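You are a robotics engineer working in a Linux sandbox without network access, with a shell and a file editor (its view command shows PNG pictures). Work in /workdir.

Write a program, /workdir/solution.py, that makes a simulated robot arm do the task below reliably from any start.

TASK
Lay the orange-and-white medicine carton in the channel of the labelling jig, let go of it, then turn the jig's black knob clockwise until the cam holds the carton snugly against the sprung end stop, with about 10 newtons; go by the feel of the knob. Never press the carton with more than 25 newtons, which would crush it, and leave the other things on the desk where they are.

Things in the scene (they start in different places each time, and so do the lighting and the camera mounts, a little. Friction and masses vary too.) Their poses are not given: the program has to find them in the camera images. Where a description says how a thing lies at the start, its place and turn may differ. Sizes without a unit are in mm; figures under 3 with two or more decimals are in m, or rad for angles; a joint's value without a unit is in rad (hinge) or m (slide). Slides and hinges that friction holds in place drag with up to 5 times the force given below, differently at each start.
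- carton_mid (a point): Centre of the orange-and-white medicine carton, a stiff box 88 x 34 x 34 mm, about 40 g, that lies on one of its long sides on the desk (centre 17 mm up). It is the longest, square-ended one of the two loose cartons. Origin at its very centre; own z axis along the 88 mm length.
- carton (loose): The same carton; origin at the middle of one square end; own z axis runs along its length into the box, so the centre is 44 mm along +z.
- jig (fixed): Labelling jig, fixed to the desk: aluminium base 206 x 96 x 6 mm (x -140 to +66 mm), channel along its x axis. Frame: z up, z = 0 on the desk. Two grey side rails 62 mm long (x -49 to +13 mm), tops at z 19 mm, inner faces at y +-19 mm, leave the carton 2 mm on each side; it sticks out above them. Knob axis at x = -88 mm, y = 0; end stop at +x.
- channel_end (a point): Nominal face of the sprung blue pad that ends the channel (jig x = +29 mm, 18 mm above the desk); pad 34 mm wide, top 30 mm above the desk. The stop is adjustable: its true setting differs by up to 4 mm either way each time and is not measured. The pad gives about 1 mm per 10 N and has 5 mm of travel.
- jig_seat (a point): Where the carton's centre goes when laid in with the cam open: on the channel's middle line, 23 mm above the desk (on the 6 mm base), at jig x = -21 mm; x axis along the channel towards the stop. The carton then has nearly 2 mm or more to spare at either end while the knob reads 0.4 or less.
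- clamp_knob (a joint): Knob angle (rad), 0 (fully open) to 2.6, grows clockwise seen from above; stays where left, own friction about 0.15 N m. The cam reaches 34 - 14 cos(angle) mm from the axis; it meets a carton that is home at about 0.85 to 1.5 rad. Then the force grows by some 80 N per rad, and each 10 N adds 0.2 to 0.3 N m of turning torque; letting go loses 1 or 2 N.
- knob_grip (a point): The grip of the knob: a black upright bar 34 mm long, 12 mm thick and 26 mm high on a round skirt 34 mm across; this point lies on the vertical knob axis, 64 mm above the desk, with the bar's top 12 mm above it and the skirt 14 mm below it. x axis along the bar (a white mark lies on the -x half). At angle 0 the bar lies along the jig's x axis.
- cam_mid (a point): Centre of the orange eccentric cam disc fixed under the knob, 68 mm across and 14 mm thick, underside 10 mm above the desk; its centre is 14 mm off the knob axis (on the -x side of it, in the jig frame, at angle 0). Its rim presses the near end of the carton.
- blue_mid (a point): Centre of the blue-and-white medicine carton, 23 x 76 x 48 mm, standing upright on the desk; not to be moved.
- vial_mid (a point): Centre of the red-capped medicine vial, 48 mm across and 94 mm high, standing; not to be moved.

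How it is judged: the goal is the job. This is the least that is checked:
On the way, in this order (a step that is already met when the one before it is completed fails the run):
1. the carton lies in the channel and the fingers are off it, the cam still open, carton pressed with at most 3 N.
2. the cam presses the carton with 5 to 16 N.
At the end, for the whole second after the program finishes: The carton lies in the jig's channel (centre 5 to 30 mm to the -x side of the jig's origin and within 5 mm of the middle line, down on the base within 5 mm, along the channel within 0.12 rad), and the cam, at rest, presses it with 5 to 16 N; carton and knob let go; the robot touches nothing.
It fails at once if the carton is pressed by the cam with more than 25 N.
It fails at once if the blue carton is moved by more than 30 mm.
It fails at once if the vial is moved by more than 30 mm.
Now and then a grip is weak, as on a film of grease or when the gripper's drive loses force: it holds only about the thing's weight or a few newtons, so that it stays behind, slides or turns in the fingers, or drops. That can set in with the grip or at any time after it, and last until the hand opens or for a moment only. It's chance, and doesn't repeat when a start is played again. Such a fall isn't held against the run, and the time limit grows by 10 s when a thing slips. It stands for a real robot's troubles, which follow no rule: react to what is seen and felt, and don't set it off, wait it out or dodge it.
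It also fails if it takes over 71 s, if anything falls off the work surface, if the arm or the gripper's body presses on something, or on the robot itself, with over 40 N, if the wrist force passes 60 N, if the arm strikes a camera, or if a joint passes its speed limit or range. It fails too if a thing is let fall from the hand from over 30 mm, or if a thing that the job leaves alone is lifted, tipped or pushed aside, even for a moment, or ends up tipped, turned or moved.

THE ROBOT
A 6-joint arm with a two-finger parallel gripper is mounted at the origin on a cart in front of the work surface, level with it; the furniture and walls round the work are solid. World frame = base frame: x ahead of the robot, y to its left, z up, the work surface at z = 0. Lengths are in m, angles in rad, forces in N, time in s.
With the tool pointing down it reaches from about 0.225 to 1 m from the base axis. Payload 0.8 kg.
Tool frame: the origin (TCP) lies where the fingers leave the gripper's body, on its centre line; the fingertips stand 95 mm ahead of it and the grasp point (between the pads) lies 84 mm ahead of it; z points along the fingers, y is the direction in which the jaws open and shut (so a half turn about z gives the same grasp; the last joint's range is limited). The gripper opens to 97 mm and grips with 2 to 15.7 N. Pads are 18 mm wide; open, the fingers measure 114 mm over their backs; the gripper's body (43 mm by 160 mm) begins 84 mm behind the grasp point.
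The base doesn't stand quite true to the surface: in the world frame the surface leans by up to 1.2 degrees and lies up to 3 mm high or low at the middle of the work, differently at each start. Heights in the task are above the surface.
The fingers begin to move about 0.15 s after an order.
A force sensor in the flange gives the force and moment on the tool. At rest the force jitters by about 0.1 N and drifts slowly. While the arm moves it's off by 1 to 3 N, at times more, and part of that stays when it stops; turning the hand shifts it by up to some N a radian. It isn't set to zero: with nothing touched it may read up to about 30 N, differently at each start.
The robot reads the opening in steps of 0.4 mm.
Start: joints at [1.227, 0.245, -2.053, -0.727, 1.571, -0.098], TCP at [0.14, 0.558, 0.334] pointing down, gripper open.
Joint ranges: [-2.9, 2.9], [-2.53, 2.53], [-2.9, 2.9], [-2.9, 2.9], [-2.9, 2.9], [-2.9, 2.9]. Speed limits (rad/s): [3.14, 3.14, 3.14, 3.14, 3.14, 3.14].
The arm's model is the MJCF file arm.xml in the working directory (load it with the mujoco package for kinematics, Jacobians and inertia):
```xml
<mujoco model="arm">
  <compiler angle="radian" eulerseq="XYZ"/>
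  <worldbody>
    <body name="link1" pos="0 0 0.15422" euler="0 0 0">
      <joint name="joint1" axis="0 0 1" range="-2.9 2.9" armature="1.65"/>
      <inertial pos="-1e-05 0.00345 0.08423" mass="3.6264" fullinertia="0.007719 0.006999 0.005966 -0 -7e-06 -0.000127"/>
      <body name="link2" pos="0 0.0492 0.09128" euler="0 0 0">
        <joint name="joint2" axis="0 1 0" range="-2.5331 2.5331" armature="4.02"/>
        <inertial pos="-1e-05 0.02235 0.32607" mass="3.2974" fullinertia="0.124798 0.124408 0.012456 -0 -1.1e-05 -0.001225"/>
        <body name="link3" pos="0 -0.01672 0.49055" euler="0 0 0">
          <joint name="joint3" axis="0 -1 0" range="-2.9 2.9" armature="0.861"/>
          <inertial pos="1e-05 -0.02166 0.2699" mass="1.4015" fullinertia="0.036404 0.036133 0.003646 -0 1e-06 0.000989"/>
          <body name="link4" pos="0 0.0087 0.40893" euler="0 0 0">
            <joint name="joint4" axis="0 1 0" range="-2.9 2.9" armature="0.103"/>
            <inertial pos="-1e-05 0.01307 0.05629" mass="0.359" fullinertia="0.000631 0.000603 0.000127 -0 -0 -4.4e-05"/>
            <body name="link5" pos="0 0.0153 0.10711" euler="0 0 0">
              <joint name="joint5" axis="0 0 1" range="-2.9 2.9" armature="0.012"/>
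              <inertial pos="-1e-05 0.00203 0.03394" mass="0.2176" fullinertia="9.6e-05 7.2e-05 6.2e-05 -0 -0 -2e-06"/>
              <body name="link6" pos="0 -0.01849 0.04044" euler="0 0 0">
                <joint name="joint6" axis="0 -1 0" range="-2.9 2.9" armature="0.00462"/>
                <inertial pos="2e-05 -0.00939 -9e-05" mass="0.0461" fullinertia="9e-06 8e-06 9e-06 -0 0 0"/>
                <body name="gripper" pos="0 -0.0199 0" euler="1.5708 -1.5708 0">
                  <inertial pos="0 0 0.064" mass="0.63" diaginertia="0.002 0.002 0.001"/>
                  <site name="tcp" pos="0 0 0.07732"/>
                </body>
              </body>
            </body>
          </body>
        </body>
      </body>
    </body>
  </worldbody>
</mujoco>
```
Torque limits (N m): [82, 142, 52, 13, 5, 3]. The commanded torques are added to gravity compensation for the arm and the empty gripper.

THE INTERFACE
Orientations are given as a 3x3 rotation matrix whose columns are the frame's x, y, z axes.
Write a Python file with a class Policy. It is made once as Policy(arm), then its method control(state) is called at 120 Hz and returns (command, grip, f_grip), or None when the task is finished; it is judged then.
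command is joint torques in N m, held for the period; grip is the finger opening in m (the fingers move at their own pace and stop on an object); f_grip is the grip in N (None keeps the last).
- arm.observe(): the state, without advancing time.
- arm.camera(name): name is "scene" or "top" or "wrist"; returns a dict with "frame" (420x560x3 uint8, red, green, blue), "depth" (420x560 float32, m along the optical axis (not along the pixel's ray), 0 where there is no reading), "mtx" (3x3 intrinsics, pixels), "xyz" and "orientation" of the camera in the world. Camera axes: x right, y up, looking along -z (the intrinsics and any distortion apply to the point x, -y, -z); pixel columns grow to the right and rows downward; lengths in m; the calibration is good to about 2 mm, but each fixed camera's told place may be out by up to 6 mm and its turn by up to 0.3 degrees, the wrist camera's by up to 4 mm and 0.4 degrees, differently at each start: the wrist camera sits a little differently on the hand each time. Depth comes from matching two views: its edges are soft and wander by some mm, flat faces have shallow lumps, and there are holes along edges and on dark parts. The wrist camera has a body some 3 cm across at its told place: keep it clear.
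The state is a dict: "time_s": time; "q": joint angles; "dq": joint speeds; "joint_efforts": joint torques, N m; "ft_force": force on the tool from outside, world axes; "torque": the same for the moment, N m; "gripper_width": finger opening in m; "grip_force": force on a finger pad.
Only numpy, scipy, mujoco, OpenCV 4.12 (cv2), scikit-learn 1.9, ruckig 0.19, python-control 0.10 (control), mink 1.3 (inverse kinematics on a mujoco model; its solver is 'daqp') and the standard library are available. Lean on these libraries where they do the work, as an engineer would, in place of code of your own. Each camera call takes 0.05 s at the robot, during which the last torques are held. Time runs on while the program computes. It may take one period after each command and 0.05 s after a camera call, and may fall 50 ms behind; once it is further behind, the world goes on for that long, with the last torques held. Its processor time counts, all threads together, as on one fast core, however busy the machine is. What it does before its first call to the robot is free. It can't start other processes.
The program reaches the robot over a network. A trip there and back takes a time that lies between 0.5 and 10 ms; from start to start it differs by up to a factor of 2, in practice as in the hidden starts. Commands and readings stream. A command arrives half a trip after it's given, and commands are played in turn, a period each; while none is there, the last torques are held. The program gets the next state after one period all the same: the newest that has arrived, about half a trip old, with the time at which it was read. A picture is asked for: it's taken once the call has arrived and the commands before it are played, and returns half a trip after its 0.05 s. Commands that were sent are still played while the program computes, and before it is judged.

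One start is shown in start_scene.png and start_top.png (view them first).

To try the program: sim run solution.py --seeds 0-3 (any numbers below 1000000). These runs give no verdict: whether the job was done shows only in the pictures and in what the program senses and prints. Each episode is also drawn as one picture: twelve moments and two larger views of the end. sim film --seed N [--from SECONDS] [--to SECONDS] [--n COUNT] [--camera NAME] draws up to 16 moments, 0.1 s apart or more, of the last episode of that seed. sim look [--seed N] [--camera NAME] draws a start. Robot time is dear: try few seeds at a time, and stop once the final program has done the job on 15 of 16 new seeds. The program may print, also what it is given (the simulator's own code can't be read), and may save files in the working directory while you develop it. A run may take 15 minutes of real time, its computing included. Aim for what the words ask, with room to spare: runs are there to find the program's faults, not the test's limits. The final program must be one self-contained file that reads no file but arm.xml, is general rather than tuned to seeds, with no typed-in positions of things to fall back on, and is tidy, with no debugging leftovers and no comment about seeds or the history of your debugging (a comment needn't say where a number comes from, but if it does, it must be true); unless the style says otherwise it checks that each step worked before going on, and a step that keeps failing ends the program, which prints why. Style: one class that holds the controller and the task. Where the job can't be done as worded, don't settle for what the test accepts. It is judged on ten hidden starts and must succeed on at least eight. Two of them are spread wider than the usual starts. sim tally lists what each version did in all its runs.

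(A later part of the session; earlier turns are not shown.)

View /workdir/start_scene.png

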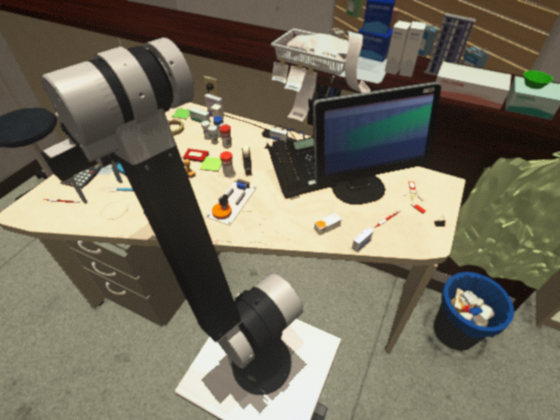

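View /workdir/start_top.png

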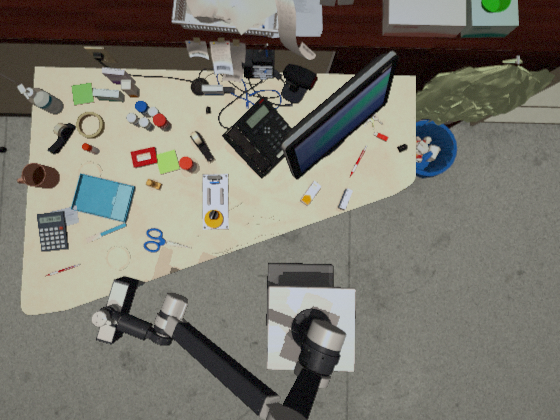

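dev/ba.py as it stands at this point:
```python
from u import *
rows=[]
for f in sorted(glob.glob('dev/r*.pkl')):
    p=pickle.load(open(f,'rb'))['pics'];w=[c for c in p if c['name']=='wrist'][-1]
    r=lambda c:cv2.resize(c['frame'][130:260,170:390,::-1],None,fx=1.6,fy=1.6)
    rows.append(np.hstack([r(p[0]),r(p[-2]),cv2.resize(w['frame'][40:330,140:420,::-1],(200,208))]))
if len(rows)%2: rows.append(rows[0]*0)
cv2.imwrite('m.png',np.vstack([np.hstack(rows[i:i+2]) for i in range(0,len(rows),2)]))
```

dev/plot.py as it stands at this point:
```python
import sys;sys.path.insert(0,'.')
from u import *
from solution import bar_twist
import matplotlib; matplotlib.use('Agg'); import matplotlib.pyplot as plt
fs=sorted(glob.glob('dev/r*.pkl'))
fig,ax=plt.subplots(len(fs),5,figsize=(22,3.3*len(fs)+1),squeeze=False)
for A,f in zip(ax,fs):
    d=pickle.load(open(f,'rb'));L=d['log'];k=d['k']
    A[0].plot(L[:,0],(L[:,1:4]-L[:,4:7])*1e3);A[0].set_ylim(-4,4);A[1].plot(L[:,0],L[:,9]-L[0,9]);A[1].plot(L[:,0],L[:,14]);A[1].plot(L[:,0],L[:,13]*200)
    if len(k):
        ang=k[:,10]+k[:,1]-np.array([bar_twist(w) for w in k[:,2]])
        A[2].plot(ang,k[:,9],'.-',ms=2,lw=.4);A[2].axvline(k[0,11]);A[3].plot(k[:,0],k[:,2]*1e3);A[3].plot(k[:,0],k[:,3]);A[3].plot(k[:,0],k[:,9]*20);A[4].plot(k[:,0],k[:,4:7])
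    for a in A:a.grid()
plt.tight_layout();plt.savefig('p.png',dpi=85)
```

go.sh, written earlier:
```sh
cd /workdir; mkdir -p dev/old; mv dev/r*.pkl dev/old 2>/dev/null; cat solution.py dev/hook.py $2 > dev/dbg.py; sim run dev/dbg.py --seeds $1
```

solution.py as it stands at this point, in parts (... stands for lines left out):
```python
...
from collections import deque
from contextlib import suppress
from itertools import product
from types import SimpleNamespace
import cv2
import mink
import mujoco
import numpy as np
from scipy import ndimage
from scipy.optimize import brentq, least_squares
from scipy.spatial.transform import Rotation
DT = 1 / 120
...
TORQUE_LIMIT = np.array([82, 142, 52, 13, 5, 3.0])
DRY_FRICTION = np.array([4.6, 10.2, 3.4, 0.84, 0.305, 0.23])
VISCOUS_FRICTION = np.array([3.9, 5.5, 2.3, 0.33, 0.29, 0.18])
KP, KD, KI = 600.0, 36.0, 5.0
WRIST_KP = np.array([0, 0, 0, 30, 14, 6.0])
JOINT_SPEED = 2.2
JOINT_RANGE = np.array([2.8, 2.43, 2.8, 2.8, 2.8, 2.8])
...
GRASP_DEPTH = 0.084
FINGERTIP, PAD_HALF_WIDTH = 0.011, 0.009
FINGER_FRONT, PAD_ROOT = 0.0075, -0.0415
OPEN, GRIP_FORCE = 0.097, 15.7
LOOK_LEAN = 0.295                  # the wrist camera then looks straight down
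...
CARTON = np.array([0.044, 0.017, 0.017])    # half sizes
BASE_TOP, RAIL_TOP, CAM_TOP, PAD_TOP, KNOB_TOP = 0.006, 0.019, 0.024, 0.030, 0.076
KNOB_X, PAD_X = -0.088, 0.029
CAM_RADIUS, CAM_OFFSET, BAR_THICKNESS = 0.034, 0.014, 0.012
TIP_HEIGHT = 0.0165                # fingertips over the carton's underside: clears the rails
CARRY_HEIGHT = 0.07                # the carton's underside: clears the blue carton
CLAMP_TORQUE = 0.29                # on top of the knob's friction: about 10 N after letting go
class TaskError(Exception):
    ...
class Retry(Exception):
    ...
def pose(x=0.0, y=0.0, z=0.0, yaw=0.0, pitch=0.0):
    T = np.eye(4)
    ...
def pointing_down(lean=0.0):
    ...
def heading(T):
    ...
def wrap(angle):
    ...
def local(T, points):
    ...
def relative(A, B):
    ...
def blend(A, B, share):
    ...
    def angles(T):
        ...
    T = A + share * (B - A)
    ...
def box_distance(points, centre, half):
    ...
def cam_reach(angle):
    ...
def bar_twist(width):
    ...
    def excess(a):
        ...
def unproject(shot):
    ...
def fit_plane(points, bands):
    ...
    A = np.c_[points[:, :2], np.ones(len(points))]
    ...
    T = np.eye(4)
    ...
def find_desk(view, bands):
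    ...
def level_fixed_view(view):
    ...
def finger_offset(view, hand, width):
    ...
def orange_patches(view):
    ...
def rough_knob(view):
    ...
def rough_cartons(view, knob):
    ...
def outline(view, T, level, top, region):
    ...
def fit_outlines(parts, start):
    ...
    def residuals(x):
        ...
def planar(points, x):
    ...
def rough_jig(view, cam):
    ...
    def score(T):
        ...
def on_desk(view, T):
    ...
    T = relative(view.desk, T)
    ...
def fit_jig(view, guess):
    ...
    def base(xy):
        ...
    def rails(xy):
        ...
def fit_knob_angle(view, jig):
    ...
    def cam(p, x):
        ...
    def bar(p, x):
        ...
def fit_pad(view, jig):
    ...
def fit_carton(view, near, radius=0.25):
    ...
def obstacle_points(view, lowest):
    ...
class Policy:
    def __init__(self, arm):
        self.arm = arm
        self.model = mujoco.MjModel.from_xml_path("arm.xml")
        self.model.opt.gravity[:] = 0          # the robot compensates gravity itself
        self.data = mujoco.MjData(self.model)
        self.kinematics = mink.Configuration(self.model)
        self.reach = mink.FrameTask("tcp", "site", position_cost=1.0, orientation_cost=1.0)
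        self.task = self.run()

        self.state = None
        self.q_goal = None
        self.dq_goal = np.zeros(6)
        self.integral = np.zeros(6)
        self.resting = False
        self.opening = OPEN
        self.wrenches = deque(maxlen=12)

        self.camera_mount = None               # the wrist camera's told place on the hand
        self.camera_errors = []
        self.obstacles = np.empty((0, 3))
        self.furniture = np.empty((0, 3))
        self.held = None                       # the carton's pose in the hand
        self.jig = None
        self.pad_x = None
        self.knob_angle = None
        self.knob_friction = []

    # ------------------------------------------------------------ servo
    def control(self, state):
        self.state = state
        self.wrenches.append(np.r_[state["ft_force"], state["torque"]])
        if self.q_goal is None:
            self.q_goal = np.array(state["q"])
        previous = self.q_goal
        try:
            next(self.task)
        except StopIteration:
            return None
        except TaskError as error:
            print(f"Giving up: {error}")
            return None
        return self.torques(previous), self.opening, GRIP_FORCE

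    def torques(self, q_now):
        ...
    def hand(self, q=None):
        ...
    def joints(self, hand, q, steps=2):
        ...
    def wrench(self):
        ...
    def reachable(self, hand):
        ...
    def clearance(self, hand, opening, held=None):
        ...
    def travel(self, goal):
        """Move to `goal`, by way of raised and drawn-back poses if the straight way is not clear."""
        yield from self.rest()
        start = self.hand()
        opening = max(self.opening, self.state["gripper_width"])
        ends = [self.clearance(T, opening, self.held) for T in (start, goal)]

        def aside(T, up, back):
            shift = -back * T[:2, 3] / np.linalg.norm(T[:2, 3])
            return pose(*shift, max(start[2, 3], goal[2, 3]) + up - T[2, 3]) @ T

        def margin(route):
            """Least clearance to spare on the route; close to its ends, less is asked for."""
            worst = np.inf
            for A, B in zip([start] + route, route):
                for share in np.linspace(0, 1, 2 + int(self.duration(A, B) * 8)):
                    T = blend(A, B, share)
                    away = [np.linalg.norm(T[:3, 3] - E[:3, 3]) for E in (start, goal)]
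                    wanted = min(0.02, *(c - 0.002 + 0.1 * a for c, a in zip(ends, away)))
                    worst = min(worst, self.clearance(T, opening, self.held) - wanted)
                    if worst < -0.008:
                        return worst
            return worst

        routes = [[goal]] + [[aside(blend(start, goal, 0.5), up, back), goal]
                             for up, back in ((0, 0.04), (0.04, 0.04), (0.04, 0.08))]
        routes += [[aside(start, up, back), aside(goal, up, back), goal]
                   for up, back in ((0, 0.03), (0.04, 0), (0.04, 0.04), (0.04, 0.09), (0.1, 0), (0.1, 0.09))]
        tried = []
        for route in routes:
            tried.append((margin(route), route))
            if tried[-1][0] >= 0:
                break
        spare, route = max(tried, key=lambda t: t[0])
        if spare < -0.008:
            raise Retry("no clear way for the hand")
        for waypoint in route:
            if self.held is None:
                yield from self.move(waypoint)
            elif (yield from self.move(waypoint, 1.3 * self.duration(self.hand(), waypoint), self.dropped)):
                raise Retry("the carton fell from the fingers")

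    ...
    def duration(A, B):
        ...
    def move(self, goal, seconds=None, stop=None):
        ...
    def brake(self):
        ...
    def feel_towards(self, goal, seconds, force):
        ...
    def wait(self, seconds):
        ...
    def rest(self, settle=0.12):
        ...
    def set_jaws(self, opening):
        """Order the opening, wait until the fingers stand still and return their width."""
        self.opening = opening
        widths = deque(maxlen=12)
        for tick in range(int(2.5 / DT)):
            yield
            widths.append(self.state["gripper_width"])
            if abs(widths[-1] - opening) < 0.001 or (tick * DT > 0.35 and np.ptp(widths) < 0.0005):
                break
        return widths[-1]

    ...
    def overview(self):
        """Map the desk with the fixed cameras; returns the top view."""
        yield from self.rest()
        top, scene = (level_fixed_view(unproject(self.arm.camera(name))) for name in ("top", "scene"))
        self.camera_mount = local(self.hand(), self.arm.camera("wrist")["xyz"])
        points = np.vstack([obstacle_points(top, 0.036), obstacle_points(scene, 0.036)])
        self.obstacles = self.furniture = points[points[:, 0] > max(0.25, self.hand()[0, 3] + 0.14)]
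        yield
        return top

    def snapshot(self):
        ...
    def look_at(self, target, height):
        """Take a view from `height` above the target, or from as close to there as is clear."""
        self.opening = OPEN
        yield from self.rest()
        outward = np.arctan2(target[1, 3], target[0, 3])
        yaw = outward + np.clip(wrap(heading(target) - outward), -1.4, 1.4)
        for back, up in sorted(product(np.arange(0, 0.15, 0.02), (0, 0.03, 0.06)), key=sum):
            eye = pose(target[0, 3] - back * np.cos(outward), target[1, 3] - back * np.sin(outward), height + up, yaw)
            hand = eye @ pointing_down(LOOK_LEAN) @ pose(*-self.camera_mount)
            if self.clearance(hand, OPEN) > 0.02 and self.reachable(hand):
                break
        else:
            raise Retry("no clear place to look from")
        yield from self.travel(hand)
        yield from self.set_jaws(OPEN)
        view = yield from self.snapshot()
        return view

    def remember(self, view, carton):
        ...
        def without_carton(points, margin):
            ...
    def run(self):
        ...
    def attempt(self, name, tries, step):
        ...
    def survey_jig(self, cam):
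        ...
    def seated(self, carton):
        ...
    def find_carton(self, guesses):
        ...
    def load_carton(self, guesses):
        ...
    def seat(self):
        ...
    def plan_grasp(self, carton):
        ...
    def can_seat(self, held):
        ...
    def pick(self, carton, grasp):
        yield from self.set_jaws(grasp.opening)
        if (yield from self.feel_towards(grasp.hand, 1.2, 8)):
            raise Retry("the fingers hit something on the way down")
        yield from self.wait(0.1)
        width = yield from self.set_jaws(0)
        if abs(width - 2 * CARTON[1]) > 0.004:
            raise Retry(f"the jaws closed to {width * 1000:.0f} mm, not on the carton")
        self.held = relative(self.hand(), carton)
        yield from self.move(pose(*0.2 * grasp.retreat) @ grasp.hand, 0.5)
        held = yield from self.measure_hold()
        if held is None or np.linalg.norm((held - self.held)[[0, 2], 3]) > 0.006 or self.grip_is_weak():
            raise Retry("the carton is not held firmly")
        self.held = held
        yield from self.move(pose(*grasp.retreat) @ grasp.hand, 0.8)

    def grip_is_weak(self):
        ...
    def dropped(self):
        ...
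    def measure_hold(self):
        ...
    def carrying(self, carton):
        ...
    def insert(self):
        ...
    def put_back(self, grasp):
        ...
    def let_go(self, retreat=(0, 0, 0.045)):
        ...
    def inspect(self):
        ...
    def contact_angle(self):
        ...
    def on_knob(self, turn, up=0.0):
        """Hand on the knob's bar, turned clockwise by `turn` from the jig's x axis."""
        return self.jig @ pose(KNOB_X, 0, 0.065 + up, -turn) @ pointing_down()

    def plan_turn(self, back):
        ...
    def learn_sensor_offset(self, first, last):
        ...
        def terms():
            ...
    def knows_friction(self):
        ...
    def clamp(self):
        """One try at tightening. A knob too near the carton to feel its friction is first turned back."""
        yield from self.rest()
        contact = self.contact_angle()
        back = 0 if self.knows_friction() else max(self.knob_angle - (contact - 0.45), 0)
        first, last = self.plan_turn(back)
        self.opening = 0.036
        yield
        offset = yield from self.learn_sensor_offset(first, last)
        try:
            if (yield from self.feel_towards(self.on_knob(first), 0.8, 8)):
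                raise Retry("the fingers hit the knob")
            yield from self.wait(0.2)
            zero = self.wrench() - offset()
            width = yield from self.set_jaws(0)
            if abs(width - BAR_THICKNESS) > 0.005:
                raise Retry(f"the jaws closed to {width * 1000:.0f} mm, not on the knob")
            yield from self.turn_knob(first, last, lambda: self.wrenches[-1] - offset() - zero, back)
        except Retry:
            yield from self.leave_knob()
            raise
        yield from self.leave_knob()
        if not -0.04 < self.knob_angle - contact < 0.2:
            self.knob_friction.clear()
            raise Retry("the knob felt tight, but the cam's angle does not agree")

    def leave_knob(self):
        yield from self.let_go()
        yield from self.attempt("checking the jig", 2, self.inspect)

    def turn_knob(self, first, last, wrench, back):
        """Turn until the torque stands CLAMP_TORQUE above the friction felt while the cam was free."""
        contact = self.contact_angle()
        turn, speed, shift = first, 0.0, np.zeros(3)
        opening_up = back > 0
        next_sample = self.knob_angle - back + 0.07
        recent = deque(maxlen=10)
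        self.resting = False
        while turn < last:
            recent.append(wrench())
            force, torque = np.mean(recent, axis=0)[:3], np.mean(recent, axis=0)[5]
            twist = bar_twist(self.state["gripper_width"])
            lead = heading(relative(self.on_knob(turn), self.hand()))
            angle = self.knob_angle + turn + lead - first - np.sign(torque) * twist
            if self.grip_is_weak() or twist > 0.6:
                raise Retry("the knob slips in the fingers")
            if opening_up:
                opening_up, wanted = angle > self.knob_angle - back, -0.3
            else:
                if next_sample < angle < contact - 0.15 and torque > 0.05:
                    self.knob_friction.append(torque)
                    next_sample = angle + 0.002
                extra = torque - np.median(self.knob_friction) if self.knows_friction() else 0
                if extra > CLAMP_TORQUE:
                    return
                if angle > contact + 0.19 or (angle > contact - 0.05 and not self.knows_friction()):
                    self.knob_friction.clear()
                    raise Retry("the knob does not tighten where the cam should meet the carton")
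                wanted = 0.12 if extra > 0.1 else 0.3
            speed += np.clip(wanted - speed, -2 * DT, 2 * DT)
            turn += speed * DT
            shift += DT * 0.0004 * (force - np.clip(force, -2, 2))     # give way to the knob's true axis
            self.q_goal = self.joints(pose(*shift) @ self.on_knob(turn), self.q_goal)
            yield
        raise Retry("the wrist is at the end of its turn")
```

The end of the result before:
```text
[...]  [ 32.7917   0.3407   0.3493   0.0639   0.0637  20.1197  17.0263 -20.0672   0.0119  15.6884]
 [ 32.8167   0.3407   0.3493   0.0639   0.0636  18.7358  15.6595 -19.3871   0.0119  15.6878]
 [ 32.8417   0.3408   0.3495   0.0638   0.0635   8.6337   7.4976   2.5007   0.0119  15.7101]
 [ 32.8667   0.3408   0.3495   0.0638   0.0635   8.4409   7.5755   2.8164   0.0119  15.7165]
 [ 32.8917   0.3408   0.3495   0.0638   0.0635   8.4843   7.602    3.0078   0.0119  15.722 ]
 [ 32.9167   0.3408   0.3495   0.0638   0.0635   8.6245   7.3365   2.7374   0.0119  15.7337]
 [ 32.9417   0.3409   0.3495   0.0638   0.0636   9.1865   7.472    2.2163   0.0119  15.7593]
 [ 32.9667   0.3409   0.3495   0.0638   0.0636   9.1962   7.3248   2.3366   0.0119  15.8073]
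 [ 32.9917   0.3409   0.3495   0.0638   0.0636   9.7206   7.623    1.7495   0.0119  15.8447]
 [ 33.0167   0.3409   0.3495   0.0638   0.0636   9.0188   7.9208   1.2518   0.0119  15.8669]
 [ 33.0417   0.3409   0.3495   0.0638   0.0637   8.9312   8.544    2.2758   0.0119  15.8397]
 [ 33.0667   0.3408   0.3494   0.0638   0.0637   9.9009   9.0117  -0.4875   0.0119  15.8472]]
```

```bash
cd /workdir; python - <<'E'
s=open('solution.py').read()
def rep(a,b):
    global s
    assert s.count(a)==1,(s.count(a),a)
    s=s.replace(a,b)
rep("self.opening, GRIP_FORCE\n","self.opening, self.grip\n")
rep("""        self.opening = OPEN
        self.wrenches""","""        self.opening, self.grip = OPEN, GRIP_FORCE
        self.wrenches""")
rep("""        self.knob_friction = []
""","""        self.knob_friction = []
        self.knob_shift = np.zeros(3)          # where the knob is felt to be, less where it is seen
""")
rep("return self.jig @ pose(KNOB_X, 0, 0.065 + up, -turn) @ pointing_down()","return pose(*self.knob_shift) @ self.jig @ pose(KNOB_X, 0, 0.065 + up, -turn) @ pointing_down()")
rep("""        yield from self.rest()
        contact = self.contact_angle()
""","""        yield from self.rest()
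        self.knob_shift[2] = 0
        contact = self.contact_angle()
""")
rep("""            width = yield from self.set_jaws(0)
            if abs(width - BAR_THICKNESS) > 0.005:
                raise Retry(f"the jaws closed to {width * 1000:.0f} mm, not on the knob")
            yield from self.turn_knob(first, last, lambda: self.wrenches[-1] - offset() - zero, back)
""","""            yield from self.grip_knob(first, lambda: self.wrench() - offset() - zero)
            yield from self.turn_knob(first, last, lambda: self.wrench() - offset() - zero, back)
""")
rep("    def turn_knob(",'''    def follow_knob(self, turn, force):
        """Steer the hand to this turn, giving way to forces so that it finds the knob's true axis."""
        self.resting = False
        self.knob_shift += DT * 0.0004 * (force - np.clip(force, -2, 2))
        self.q_goal = self.joints(self.on_knob(turn), self.q_goal)

    def grip_knob(self, turn, wrench):
        """Close lightly at first, while the hand centres itself on the bar."""
        self.opening = 0
        for t in np.arange(0, 1.5, DT):
            self.grip = float(np.interp(t, (0.9, 1.35), (4, GRIP_FORCE)))
            self.follow_knob(turn, wrench()[:3])
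            yield
        width = self.state["gripper_width"]
        if abs(width - BAR_THICKNESS) > 0.005:
            raise Retry(f"the jaws closed to {width * 1000:.0f} mm, not on the knob")

    def turn_knob(''')
rep("turn, speed, shift = first, 0.0, np.zeros(3)","turn, speed = first, 0.0")
rep("""        recent = deque(maxlen=10)
        self.resting = False
""","")
rep("""            recent.append(wrench())
            force, torque = np.mean(recent, axis=0)[:3], np.mean(recent, axis=0)[5]
""","""            felt = wrench()
            torque = felt[5]
""")
rep("""            shift += DT * 0.0004 * (force - np.clip(force, -2, 2))     # give way to the knob's true axis
            self.q_goal = self.joints(pose(*shift) @ self.on_knob(turn), self.q_goal)
""","""            self.follow_knob(turn, felt[:3])
""")
rep("deque(maxlen=12)\n\n        self.camera_mount","deque(maxlen=10)\n\n        self.camera_mount")
open('solution.py','w').write(s)
E
sh dev/go.sh 100-105; python dev/ba.py; python dev/plot.py
```

View /workdir/m.png

View /workdir/p.png

```text
seed 100: ran (32.43 s, 0.72 s of it while the program computed)
  peaks (forces smoothed over 0.04 s; joint_speed as a share of its limit): {'wrist_N': 8.53, 'joint_speed': 0.69}
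  printed:
    3.0 jig [0.4781 0.3603 0.0006] yaw -0.067 pad 28.7 knob 0.28 contact 1.180 camerr [-1.4602  0.2302 -0.3681]
    5.2 grasp [ 0.4788 -0.0614  0.0169] yaw -0.17 lean 0.29 open 0.060 clr 0.040 flip 0.0 shift 0.000 [0.     0.     0.0701] cpu 0.01
    8.4 hold (array([-3.4,  0. , 12.5]), np.float64(0.296)) was [-3.7 -0.  12.1] 0.295 w 0.033745 15.7
    12.8 hold (array([-3.5,  0. , 12.5]), np.float64(0.296)) was [-3.4  0.  12.5] 0.296 w 0.033745 15.7
    15.2 feel True short by [0.5 0.2 1.4]
    17.1 seated True [-19.   -0.5  21.7] [ 1.      0.0004 -0.0004] [0.0004 0.002  1.    ]
    17.1 knob 0.256 past contact -0.924
    23.1 turn 0.25643496941286625 1.980329260161725
    28.1 friction 0.294 n 277 w 0.0147
    30.9 seated True [-15.1  -2.   21.7] [ 1.      0.005  -0.0014] [ 0.0014 -0.0002  1.    ]
    30.9 knob 1.283 past contact 0.103
    Done: carton clamped, knob at 1.28 rad.
seed 101: ran (32.09 s, 1.17 s of it while the program computed)
  peaks (forces smoothed over 0.04 s; joint_speed as a share of its limit): {'wrist_N': 7.89, 'joint_speed': 0.69}
  printed:
    3.0 jig [ 0.5056  0.3419 -0.0006] yaw 0.068 pad 27.3 knob 0.41 contact 1.075 camerr [-0.4322  1.0643 -1.2221]
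    5.5 grasp [0.4843 0.1129 0.0166] yaw 0.30 lean 0.61 open 0.060 clr 0.037 flip 0.0 shift 0.000 [0.     0.     0.0704] cpu 0.05
    8.7 hold (array([-7.3,  0. , 12.5]), np.float64(0.563)) was [-7.6 -0.1 11.3] 0.564 w 0.033745 15.7
    13.3 hold (array([-7.2,  0. , 12.5]), np.float64(0.564)) was [-7.3  0.  12.5] 0.563 w 0.033745 15.7
    15.7 feel True short by [0.1 0.2 0.9]
    17.6 seated True [-20.    0.3  21.6] [ 1.     -0.0014 -0.001 ] [ 0.001  -0.0006  1.    ]
    17.6 knob 0.402 past contact -0.673
    23.3 turn 0.4022638247899429 1.8751873063091724
    27.8 friction 0.380 n 175 w 0.0155
    30.6 seated True [-15.4  -1.8  21.7] [ 0.9999  0.0117 -0.0019] [ 0.0019 -0.0006  1.    ]
    30.6 knob 1.191 past contact 0.115
    Done: carton clamped, knob at 1.19 rad.
seed 102: ran (33.19 s, 0.82 s of it while the program computed)
  peaks (forces smoothed over 0.04 s; joint_speed as a share of its limit): {'wrist_N': 7.65, 'joint_speed': 0.69}
  printed:
    2.9 jig [0.489 0.375 0.002] yaw -0.272 pad 29.4 knob 0.39 contact 1.237 camerr [2.2722 0.0896 4.0661]
    5.2 grasp [ 0.5306 -0.0613  0.0128] yaw 0.26 lean 0.30 open 0.060 clr 0.029 flip -0.0 shift -0.000 [0.     0.     0.0742] cpu 0.01
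    8.4 hold (array([-3.3,  0. , 12.2]), np.float64(0.295)) was [-3.6 -0.1 12.1] 0.295 w 0.033745 11.3
    13.9 hold (array([-3.5,  0. , 12.2]), np.float64(0.296)) was [-3.3  0.  12.2] 0.295 w 0.033745 11.3
    16.4 feel False short by [-0.  -0.1  0.1]
    18.6 seated True [-18.4  -0.5  21.7] [ 1.     -0.0017  0.0004] [-0.0004  0.0012  1.    ]
    18.6 knob 0.405 past contact -0.831
    23.8 turn -2.736161484937826 -1.1047479530191422
    28.6 friction 0.556 n 242 w 0.0171
    31.7 seated True [-13.8  -1.9  21.8] [ 1.      0.0015 -0.0005] [0.0005 0.0001 1.    ]
    31.7 knob 1.322 past contact 0.085
    Done: carton clamped, knob at 1.32 rad.
seed 103: ran (27.22 s, 0.82 s of it while the program computed)
  peaks (forces smoothed over 0.04 s; joint_speed as a share of its limit): {'wrist_N': 7.68, 'joint_speed': 0.69}
  printed:
    2.9 jig [ 0.4237  0.3299 -0.0011] yaw -0.301 pad 25.6 knob 0.25 contact 0.925 camerr [-0.756   2.4378  0.8024]
    4.4 grasp [0.4646 0.1833 0.0147] yaw -0.43 lean 0.30 open 0.060 clr 0.040 flip -0.0 shift 0.000 [0.     0.     0.0723] cpu 0.01
    7.6 hold (array([-2.8,  0. , 12.2]), np.float64(0.296)) was [-3.6 -0.  12.1] 0.296 w 0.033745 15.7
    10.3 hold (array([-3. ,  0. , 12.2]), np.float64(0.295)) was [-2.8  0.  12.2] 0.296 w 0.033745 15.7
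    12.6 feel True short by [0.4 0.3 1.8]
    14.6 seated True [-21.1   0.4  21.6] [ 0.9998  0.0197 -0.0001] [0.0001 0.0003 1.    ]
    14.6 knob 0.269 past contact -0.657
    20.1 turn 0.26857329723791956 1.725390150303673
    23.1 friction 0.180 n 172 w 0.0127
    25.7 seated True [-18.4  -0.9  21.6] [ 0.9995  0.0316 -0.0005] [ 0.0005 -0.0007  1.    ]
    25.7 knob 0.955 past contact 0.030
    Done: carton clamped, knob at 0.96 rad.
seed 104: ran (39.9 s, 1.26 s of it while the program computed)
  peaks (forces smoothed over 0.04 s; joint_speed as a share of its limit): {'wrist_N': 9.22, 'joint_speed': 0.69}
  printed:
    3.0 jig [0.4808 0.3164 0.0024] yaw -0.002 pad 30.5 knob 0.39 contact 1.315 camerr [-1.0663 -0.4563 -0.5762]
    5.2 grasp [ 0.5529 -0.0687  0.0136] yaw 0.49 lean 0.45 open 0.060 clr 0.039 flip -0.0 shift -0.000 [0.     0.     0.0734] cpu 0.02
    8.4 hold (array([-5.2,  0. , 12.7]), np.float64(0.434)) was [-5.7 -0.  12. ] 0.435 w 0.033745 15.7
    10.4 s, laying the carton in: the carton fell from the fingers
    11.3 grasp [ 0.5492 -0.0703  0.0135] yaw 0.49 lean 0.45 open 0.060 clr 0.040 flip -0.0 shift 0.000 [0.     0.     0.0735] cpu 0.02
    14.6 hold (array([-5.6,  0. , 12.5]), np.float64(0.434)) was [-5.8  0.1 12. ] 0.435 w 0.033745 15.7
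    20.5 hold (array([-5.7,  0. , 12.4]), np.float64(0.434)) was [-5.6  0.  12.5] 0.434 w 0.033745 15.7
    22.9 feel True short by [0.4 0.1 1.3]
    24.8 seated True [-17.4  -0.2  21.6] [1.     0.0011 0.0005] [-0.0005 -0.001   1.    ]
    24.8 knob 0.356 past contact -0.959
    31.0 turn 0.3556658657875471 2.1145569745265074
    35.5 friction 0.205 n 292 w 0.0127
    38.4 seated True [-12.3  -2.   21.6] [1.     0.0086 0.0001] [-0.0001  0.0021  1.    ]
    38.4 knob 1.442 past contact 0.128
    Done: carton clamped, knob at 1.44 rad.
seed 105: ran (69.97 s, 1.15 s of it while the program computed)
  peaks (forces smoothed over 0.04 s; joint_speed as a share of its limit): {'wrist_N': 12.5, 'joint_speed': 0.69}
  printed:
    2.9 jig [0.4396 0.3508 0.0046] yaw -0.078 pad 27.3 knob 0.34 contact 1.072 camerr [ 1.8856  4.1857 -0.3091]
    4.6 grasp [0.4589 0.1294 0.0205] yaw -0.18 lean 0.29 open 0.060 clr 0.035 flip 0.0 shift 0.000 [0.     0.     0.0665] cpu 0.01
    7.8 hold (array([-3. ,  0. , 12.7]), np.float64(0.296)) was [-3.6  0.  12.1] 0.295 w 0.033745 15.7
    10.6 hold (array([-3.1,  0. , 12.6]), np.float64(0.296)) was [-3.   0.  12.7] 0.296 w 0.033745 15.7
    13.0 feel True short by [0.4 0.2 1.4]
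    14.9 seated True [-19.9   0.4  21.7] [ 1.      0.0065 -0.0009] [ 0.001  -0.0021  1.    ]
    14.9 knob 0.336 past contact -0.736
    20.6 turn 0.3361952819883263 1.872134909435107
    27.8 seated True [-15.6  -1.4  21.7] [ 0.9998  0.0218 -0.0006] [ 0.0006 -0.0016  1.    ]
    27.8 knob 1.227 past contact 0.155
    27.8 s, clamping: the knob does not tighten where the cam should meet the carton
    33.2 turn 1.2272402254827932 2.0272402254827933
    41.6 seated True [-15.5  -1.6  21.6] [ 0.9999  0.0162 -0.0002] [0.0002 0.0009 1.    ]
    41.6 knob 1.230 past contact 0.158
    41.6 s, clamping: the knob does not tighten where the cam should meet the carton
    47.0 turn 1.2301805386826452 2.0301805386826453
    55.1 seated True [-15.6  -1.4  21.6] [ 0.9997  0.0263 -0.0004] [0.0003 0.0009 1.    ]
    55.1 knob 1.246 past contact 0.174
    55.1 s, clamping: the knob does not tighten where the cam should meet the carton
    59.8 turn -1.8959240064118996 -1.0959240064118996
    65.1 friction 0.209 n 85 w 0.0131
    68.4 seated True [-16.   -1.1  21.6] [ 0.9999  0.0127 -0.0005] [0.0004 0.0033 1.    ]
    68.4 knob 1.222 past contact 0.150
    Done: carton clamped, knob at 1.22 rad.
seed 100 drawn, picture: /workdir/pics/film_24_100.png
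seed 101 drawn, picture: /workdir/pics/film_24_101.png
seed 102 drawn, picture: /workdir/pics/film_24_102.png
seed 103 drawn, picture: /workdir/pics/film_24_103.png
seed 104 drawn, picture: /workdir/pics/film_24_104.png
seed 105 drawn, picture: /workdir/pics/film_24_105.png
6 run
```

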